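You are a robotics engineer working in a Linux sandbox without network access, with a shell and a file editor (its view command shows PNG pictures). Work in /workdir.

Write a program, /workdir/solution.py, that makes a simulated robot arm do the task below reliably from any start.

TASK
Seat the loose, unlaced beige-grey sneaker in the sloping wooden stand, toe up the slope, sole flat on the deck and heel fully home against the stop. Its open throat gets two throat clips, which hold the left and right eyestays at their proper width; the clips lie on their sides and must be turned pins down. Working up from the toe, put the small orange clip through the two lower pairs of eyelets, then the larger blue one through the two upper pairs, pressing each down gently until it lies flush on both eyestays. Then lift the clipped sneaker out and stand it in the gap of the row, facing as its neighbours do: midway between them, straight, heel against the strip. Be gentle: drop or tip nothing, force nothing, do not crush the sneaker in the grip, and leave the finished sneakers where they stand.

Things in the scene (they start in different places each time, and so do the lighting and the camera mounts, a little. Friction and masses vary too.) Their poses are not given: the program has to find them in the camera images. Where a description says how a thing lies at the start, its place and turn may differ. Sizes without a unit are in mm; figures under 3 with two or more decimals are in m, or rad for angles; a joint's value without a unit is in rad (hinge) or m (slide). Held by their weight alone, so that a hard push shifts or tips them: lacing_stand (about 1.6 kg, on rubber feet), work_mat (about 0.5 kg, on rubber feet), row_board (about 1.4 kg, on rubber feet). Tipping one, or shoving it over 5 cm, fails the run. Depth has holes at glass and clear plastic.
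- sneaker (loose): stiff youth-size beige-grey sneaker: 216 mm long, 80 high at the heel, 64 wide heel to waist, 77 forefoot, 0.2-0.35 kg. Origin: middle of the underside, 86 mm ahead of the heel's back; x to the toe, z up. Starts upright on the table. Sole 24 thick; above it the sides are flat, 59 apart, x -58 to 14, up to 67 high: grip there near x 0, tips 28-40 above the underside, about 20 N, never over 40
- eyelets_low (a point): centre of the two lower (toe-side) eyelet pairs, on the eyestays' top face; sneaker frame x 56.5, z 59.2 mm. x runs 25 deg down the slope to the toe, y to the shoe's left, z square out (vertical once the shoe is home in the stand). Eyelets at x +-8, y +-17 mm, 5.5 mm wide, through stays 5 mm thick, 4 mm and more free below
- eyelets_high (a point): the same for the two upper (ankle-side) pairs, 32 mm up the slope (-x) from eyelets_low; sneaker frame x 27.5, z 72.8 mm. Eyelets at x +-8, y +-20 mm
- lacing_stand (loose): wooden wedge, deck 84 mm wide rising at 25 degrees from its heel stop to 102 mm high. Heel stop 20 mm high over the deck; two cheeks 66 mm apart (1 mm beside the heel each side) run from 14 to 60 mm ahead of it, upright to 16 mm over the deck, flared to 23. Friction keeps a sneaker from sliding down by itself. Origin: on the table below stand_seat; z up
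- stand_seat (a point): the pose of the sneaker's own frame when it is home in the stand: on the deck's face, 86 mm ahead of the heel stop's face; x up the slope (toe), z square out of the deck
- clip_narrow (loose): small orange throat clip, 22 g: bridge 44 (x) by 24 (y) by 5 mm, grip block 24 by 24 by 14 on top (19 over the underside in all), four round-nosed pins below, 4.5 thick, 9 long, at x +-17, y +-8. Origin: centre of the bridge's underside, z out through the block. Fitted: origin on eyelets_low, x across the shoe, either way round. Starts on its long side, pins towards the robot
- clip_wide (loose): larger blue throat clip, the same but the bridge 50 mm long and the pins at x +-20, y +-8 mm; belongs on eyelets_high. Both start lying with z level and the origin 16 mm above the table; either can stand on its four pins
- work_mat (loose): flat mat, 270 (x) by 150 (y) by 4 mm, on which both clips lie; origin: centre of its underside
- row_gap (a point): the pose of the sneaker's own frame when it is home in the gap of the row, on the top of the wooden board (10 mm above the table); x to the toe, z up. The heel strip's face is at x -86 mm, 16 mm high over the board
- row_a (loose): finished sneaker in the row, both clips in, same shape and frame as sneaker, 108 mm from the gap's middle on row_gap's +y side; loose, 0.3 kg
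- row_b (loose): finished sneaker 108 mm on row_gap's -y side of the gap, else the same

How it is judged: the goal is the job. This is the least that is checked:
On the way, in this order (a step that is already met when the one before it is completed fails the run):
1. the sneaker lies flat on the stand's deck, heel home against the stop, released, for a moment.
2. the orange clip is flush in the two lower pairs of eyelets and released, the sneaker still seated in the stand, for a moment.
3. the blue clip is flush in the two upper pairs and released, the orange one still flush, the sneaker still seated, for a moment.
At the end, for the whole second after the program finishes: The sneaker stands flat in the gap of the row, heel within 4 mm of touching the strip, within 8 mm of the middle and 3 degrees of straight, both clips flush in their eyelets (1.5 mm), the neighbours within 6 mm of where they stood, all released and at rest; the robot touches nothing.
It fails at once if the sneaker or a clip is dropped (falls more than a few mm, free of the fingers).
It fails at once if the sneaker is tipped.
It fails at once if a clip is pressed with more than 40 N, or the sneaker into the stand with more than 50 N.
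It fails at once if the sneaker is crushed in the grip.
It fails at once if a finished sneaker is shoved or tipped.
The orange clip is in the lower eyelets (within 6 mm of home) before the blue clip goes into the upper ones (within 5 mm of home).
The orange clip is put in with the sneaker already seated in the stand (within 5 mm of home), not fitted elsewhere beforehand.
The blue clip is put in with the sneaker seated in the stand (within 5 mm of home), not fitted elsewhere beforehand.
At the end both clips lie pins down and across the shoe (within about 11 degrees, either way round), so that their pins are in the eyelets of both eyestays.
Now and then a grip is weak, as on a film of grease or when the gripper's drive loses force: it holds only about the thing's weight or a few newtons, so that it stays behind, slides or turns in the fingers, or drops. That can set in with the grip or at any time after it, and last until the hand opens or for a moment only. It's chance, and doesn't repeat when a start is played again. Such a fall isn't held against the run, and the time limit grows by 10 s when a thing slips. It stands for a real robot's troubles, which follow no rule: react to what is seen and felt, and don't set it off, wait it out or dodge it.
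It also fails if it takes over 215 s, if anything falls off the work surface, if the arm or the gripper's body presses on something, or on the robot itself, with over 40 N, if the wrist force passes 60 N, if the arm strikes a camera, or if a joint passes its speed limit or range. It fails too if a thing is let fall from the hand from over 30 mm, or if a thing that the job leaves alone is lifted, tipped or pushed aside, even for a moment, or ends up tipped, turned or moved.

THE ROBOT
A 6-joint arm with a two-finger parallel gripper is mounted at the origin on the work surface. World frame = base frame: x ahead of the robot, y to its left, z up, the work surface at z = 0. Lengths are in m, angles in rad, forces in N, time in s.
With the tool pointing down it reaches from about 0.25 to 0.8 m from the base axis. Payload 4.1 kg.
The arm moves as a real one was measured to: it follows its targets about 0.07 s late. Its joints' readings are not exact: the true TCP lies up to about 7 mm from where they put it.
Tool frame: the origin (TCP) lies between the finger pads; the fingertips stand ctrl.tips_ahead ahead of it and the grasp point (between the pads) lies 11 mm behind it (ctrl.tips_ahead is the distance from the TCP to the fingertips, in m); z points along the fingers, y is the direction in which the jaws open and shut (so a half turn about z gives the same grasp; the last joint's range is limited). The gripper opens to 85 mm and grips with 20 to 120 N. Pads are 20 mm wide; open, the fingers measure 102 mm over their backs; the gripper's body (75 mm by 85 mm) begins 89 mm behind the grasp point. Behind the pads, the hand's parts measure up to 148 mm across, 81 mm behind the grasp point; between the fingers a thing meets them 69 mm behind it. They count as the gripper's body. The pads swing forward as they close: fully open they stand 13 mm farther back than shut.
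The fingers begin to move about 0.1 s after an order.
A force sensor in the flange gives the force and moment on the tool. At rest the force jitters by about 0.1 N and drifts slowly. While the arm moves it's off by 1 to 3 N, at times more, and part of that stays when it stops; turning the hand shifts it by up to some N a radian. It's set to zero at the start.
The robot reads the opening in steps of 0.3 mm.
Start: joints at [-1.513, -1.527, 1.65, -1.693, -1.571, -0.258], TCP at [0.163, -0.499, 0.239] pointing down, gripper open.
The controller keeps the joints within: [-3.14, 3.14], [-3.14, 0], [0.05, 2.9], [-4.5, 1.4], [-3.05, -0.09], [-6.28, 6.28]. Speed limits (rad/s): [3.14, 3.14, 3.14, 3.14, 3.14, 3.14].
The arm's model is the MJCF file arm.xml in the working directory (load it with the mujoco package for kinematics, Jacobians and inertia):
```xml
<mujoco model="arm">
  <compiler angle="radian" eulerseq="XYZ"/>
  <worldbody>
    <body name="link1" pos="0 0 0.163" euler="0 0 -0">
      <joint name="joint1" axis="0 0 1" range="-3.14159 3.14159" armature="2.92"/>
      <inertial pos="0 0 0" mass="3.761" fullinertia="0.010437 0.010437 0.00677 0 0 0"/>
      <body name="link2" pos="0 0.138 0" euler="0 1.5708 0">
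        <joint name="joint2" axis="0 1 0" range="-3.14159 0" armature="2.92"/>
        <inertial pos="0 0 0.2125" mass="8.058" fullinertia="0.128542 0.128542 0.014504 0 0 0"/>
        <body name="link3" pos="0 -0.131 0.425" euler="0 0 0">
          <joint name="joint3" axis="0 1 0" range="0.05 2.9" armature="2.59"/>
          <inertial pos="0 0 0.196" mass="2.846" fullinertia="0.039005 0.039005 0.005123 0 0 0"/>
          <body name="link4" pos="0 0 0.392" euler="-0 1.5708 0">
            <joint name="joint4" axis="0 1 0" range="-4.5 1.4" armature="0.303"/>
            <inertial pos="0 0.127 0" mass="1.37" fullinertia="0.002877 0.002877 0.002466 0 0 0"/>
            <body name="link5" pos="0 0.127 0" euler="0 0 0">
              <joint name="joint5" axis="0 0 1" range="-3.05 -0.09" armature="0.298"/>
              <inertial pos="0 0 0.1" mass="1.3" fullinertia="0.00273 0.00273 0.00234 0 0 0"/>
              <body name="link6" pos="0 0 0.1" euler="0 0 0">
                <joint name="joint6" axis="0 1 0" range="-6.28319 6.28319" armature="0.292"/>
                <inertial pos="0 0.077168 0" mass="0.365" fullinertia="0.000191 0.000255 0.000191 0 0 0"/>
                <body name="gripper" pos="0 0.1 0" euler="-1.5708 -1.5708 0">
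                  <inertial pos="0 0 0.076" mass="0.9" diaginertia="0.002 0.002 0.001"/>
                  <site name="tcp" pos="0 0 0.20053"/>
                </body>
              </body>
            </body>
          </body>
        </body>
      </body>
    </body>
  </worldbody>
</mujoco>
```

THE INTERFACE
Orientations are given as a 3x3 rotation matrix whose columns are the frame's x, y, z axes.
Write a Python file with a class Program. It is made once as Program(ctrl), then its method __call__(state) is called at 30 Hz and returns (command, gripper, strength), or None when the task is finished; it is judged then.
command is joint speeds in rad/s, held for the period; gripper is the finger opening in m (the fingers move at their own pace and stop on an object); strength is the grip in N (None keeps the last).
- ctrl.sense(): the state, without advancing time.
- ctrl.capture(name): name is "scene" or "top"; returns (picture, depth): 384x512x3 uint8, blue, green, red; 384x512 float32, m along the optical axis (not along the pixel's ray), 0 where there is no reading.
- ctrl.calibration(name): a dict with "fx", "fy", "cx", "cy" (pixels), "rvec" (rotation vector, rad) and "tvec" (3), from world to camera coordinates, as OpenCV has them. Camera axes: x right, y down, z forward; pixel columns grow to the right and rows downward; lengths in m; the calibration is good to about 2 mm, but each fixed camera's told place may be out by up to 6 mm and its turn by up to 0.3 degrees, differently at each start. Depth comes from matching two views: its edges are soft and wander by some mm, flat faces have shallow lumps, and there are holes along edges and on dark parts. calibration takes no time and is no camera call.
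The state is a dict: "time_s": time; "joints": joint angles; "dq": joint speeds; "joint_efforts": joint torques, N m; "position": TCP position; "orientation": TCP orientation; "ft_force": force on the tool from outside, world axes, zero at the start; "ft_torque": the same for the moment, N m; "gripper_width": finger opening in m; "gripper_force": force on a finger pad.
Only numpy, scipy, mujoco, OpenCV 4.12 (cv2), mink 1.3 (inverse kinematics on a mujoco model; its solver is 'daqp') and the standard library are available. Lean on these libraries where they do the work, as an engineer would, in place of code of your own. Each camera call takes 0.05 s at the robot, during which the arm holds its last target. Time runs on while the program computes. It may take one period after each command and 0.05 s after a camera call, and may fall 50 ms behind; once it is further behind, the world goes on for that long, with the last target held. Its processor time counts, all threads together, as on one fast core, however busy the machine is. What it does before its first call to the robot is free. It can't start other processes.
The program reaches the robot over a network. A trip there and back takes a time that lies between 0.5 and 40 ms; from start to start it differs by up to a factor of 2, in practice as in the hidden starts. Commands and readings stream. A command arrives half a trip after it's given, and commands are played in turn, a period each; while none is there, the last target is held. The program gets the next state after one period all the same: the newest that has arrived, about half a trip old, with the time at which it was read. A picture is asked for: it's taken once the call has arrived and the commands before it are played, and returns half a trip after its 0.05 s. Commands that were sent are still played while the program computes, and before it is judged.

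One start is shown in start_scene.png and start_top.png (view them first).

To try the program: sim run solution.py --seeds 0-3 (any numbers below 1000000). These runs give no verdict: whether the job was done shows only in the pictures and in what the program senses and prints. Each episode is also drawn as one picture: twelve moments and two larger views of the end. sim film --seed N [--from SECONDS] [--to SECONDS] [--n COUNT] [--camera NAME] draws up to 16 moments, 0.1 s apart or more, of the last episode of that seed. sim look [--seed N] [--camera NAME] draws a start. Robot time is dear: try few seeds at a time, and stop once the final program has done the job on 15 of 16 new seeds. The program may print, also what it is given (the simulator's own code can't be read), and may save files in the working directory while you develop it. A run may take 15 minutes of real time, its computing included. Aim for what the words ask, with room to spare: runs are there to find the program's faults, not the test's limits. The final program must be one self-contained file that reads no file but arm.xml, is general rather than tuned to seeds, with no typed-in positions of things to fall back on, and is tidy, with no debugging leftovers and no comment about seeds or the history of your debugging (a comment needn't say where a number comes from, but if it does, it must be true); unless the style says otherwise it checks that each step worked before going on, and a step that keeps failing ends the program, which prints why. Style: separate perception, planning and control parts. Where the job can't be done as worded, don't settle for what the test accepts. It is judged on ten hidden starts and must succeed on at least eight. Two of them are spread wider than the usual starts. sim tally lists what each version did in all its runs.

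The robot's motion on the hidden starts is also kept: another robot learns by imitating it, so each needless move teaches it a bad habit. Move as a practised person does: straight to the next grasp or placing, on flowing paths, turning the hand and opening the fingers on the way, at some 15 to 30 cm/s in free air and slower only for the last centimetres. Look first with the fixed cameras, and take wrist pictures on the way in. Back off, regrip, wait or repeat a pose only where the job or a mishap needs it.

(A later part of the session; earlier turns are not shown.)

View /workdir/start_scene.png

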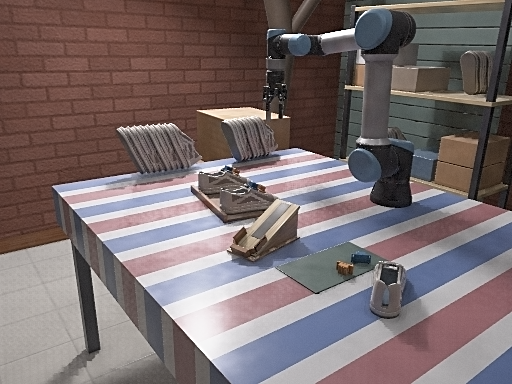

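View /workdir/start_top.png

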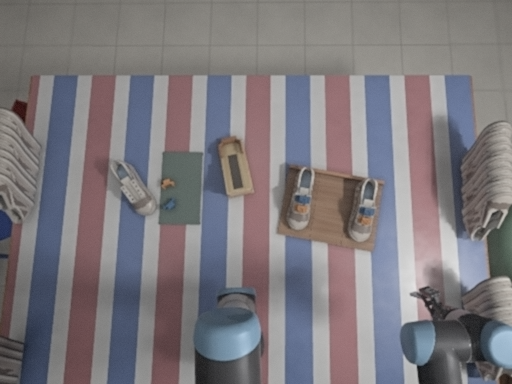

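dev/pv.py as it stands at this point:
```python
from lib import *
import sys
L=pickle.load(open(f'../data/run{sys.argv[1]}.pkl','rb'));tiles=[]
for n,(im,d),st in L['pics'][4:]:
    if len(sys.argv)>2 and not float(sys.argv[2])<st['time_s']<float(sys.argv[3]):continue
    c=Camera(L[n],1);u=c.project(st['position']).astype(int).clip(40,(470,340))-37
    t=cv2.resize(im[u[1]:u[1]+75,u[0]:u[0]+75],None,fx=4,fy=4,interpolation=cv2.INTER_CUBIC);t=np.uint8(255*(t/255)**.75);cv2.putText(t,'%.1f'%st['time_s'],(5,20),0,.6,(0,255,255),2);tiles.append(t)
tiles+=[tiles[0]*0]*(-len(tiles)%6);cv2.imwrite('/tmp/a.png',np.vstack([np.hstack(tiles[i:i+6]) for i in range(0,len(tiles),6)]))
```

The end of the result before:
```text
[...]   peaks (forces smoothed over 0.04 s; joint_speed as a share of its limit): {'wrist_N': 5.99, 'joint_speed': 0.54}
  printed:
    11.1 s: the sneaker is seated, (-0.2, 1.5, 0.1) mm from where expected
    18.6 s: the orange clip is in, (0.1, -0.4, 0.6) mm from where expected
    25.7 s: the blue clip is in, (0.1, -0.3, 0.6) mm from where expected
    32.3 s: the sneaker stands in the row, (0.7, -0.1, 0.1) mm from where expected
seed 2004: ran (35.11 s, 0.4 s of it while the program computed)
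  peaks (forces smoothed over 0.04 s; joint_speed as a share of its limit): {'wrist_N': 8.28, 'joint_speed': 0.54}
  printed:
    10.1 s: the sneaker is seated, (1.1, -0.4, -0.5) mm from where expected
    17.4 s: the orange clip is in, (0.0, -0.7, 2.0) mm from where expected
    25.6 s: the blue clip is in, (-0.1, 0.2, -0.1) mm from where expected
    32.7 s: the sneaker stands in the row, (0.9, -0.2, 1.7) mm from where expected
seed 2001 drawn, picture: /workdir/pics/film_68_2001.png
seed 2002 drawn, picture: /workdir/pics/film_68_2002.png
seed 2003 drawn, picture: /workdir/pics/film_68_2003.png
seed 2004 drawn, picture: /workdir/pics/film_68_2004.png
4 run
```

```bash
cd /workdir; cat > dev/ends.py <<'E'
import cv2,numpy as np,sys,glob,os
R=[]
for s in sys.argv[1:]:
    a=cv2.imread(max(glob.glob(f'/workdir/pics/film_*_{s}.png'),key=os.path.getmtime))[675:]
    t=cv2.resize(a[130:350,230:470],None,fx=2,fy=2,interpolation=cv2.INTER_CUBIC);c=cv2.resize(a[135:282,780:990],(630,440),interpolation=cv2.INTER_CUBIC)
    r=np.uint8(255*(np.hstack([t,c])/255)**.8);cv2.putText(r,s,(5,25),0,.8,(0,255,255),2);R.append(r)
R+=[R[0]*0]*(len(R)%2);cv2.imwrite('/tmp/a.png',np.vstack([np.hstack(R[i:i+2]) for i in range(0,len(R),2)]))
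E
python dev/ends.py 2001 2002 2003 2004
```

View /tmp/a.png

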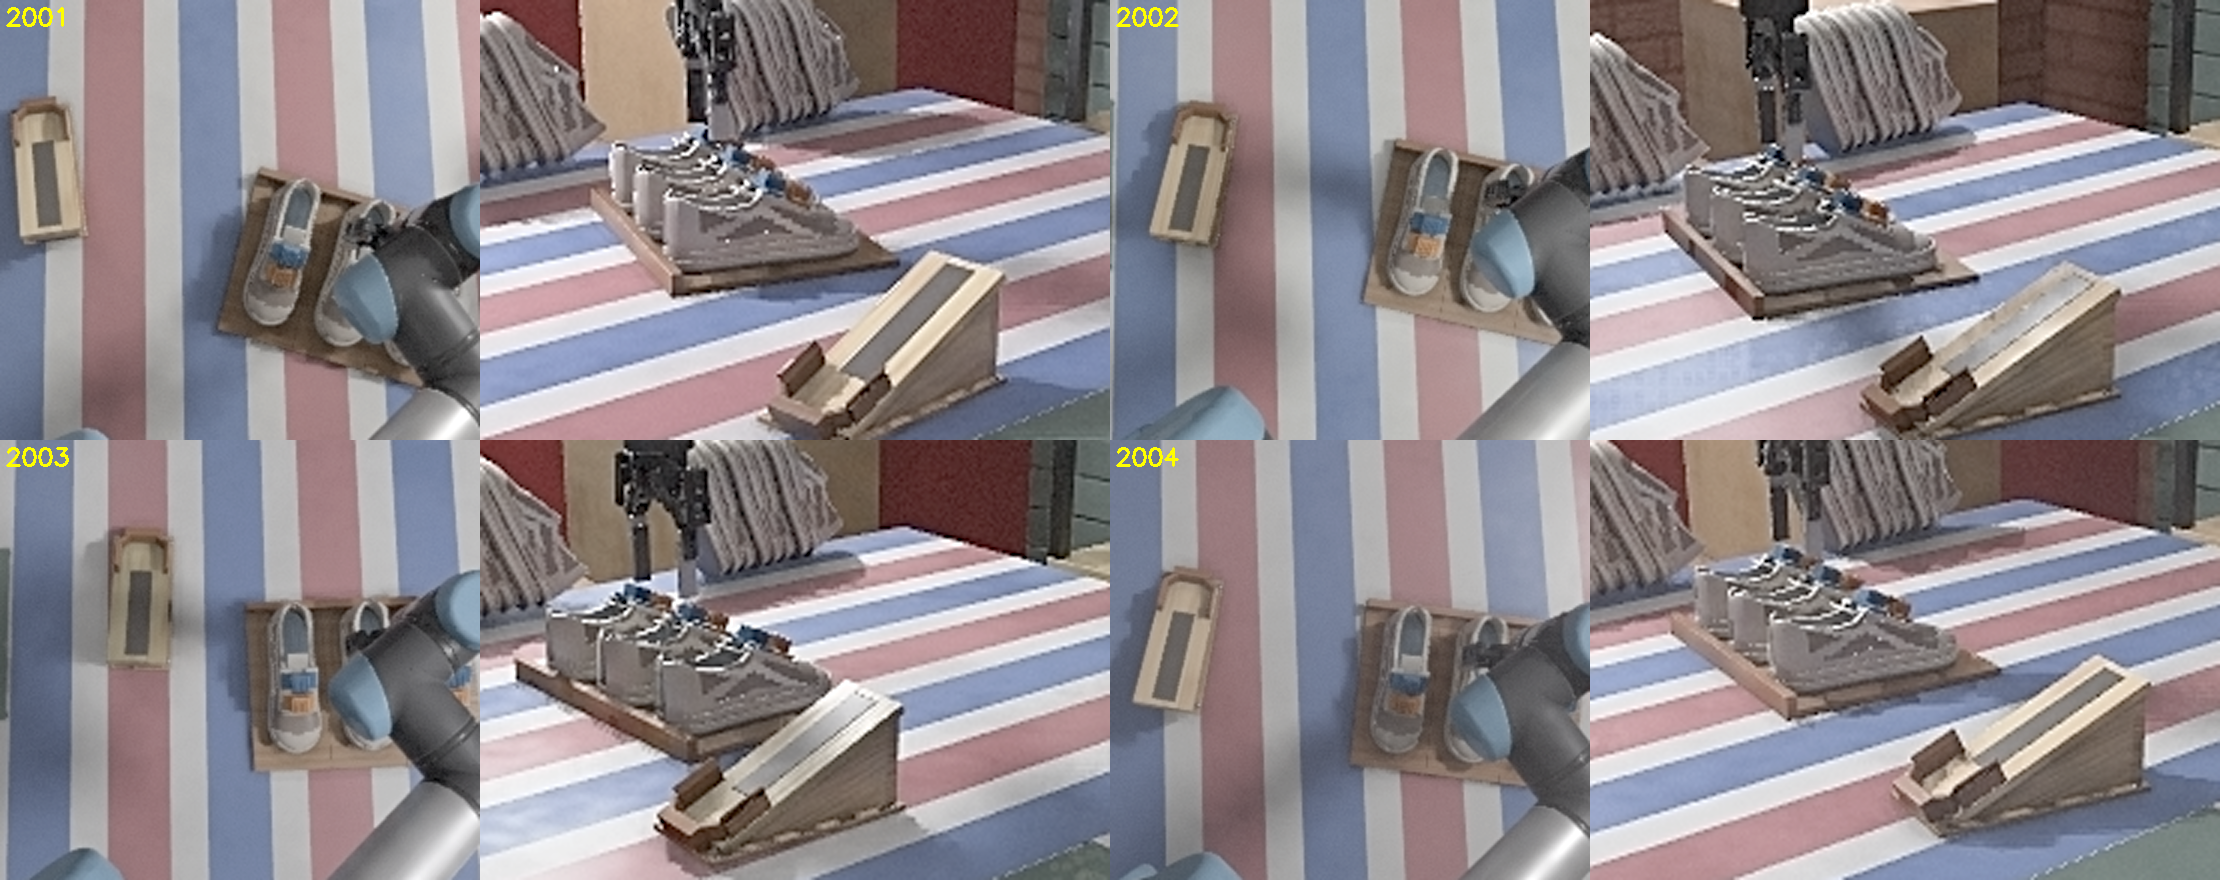

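```bash
cd /workdir; sim run solution.py --seeds 2005-2008 | grep -v drawn; python dev/ends.py 2005 2006 2007 2008; sim tally | tail -2
```

View /tmp/a.png

```text
seed 2005: ran (39.18 s, 1.07 s of it while the program computed)
  peaks (forces smoothed over 0.04 s; joint_speed as a share of its limit): {'wrist_N': 8.16, 'joint_speed': 0.55}
  printed:
    10.8 s: the sneaker is seated, (0.5, 1.0, -0.2) mm from where expected
    17.9 s: the orange clip is in, (0.0, 0.1, 1.0) mm from where expected
    29.5 s: the blue clip is in, (-0.0, -0.4, -1.9) mm from where expected
    36.8 s: the sneaker stands in the row, (0.3, -0.1, -0.6) mm from where expected
seed 2006: ran (1.55 s, 0.05 s of it while the program computed)
  peaks (forces smoothed over 0.04 s; joint_speed as a share of its limit): {'wrist_N': 0.02, 'joint_speed': 0.0}
  printed:
    Stopped: cannot make out the stand and the mat
seed 2007: ran (35.68 s, 0.41 s of it while the program computed)
  peaks (forces smoothed over 0.04 s; joint_speed as a share of its limit): {'wrist_N': 8.24, 'joint_speed': 0.55}
  printed:
    10.3 s: the sneaker is seated, (0.2, 0.2, -0.1) mm from where expected
    17.4 s: the orange clip is in, (0.4, -0.9, 2.8) mm from where expected
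    24.7 s: the blue clip is in, (0.3, -1.0, 1.3) mm from where expected
    33.3 s: the sneaker stands in the row, (3.0, -0.1, 5.2) mm from where expected
seed 2008: ran (67.7 s, 1.21 s of it while the program computed)
  peaks (forces smoothed over 0.04 s; joint_speed as a share of its limit): {'wrist_N': 16.92, 'joint_speed': 0.53}
  printed:
    While seating the sneaker: the sneaker is not home in the stand
    While seating the sneaker: the sneaker came to rest where it was not expected
    33.0 s: the sneaker is seated, (0.0, 0.0, 0.0) mm from where expected
    While fitting the orange clip: the sneaker is not home in the stand
    While seating the sneaker: the sneaker is not home in the stand
    While seating the sneaker: the sneaker is not home in the stand
    While seating the sneaker: the sneaker is not home in the stand
    Stopped: seating the sneaker keeps failing
4 run
version 14, dev/t.py: 1 runs, on seeds 102; peak wrist force 13 N, highest fall 2 mm, largest shift of a thing to be left alone 0 mm
version 15, solution.py as it stands: 8 runs, on seeds 2001-2008; peak wrist force 17 N, highest fall 3 mm, largest shift of a thing to be left alone 0 mm
Traceback (most recent call last):
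  File "/workdir/dev/ends.py", line 4, in <module>
    a=cv2.imread(max(glob.glob(f'/workdir/pics/film_*_{s}.png'),key=os.path.getmtime))[675:]
                 ~~~^^^^^^^^^^^^^^^^^^^^^^^^^^^^^^^^^^^^^^^^^^^^^^^^^^^^^^^^^^^^^^^^^
ValueError: max() iterable argument is empty
```

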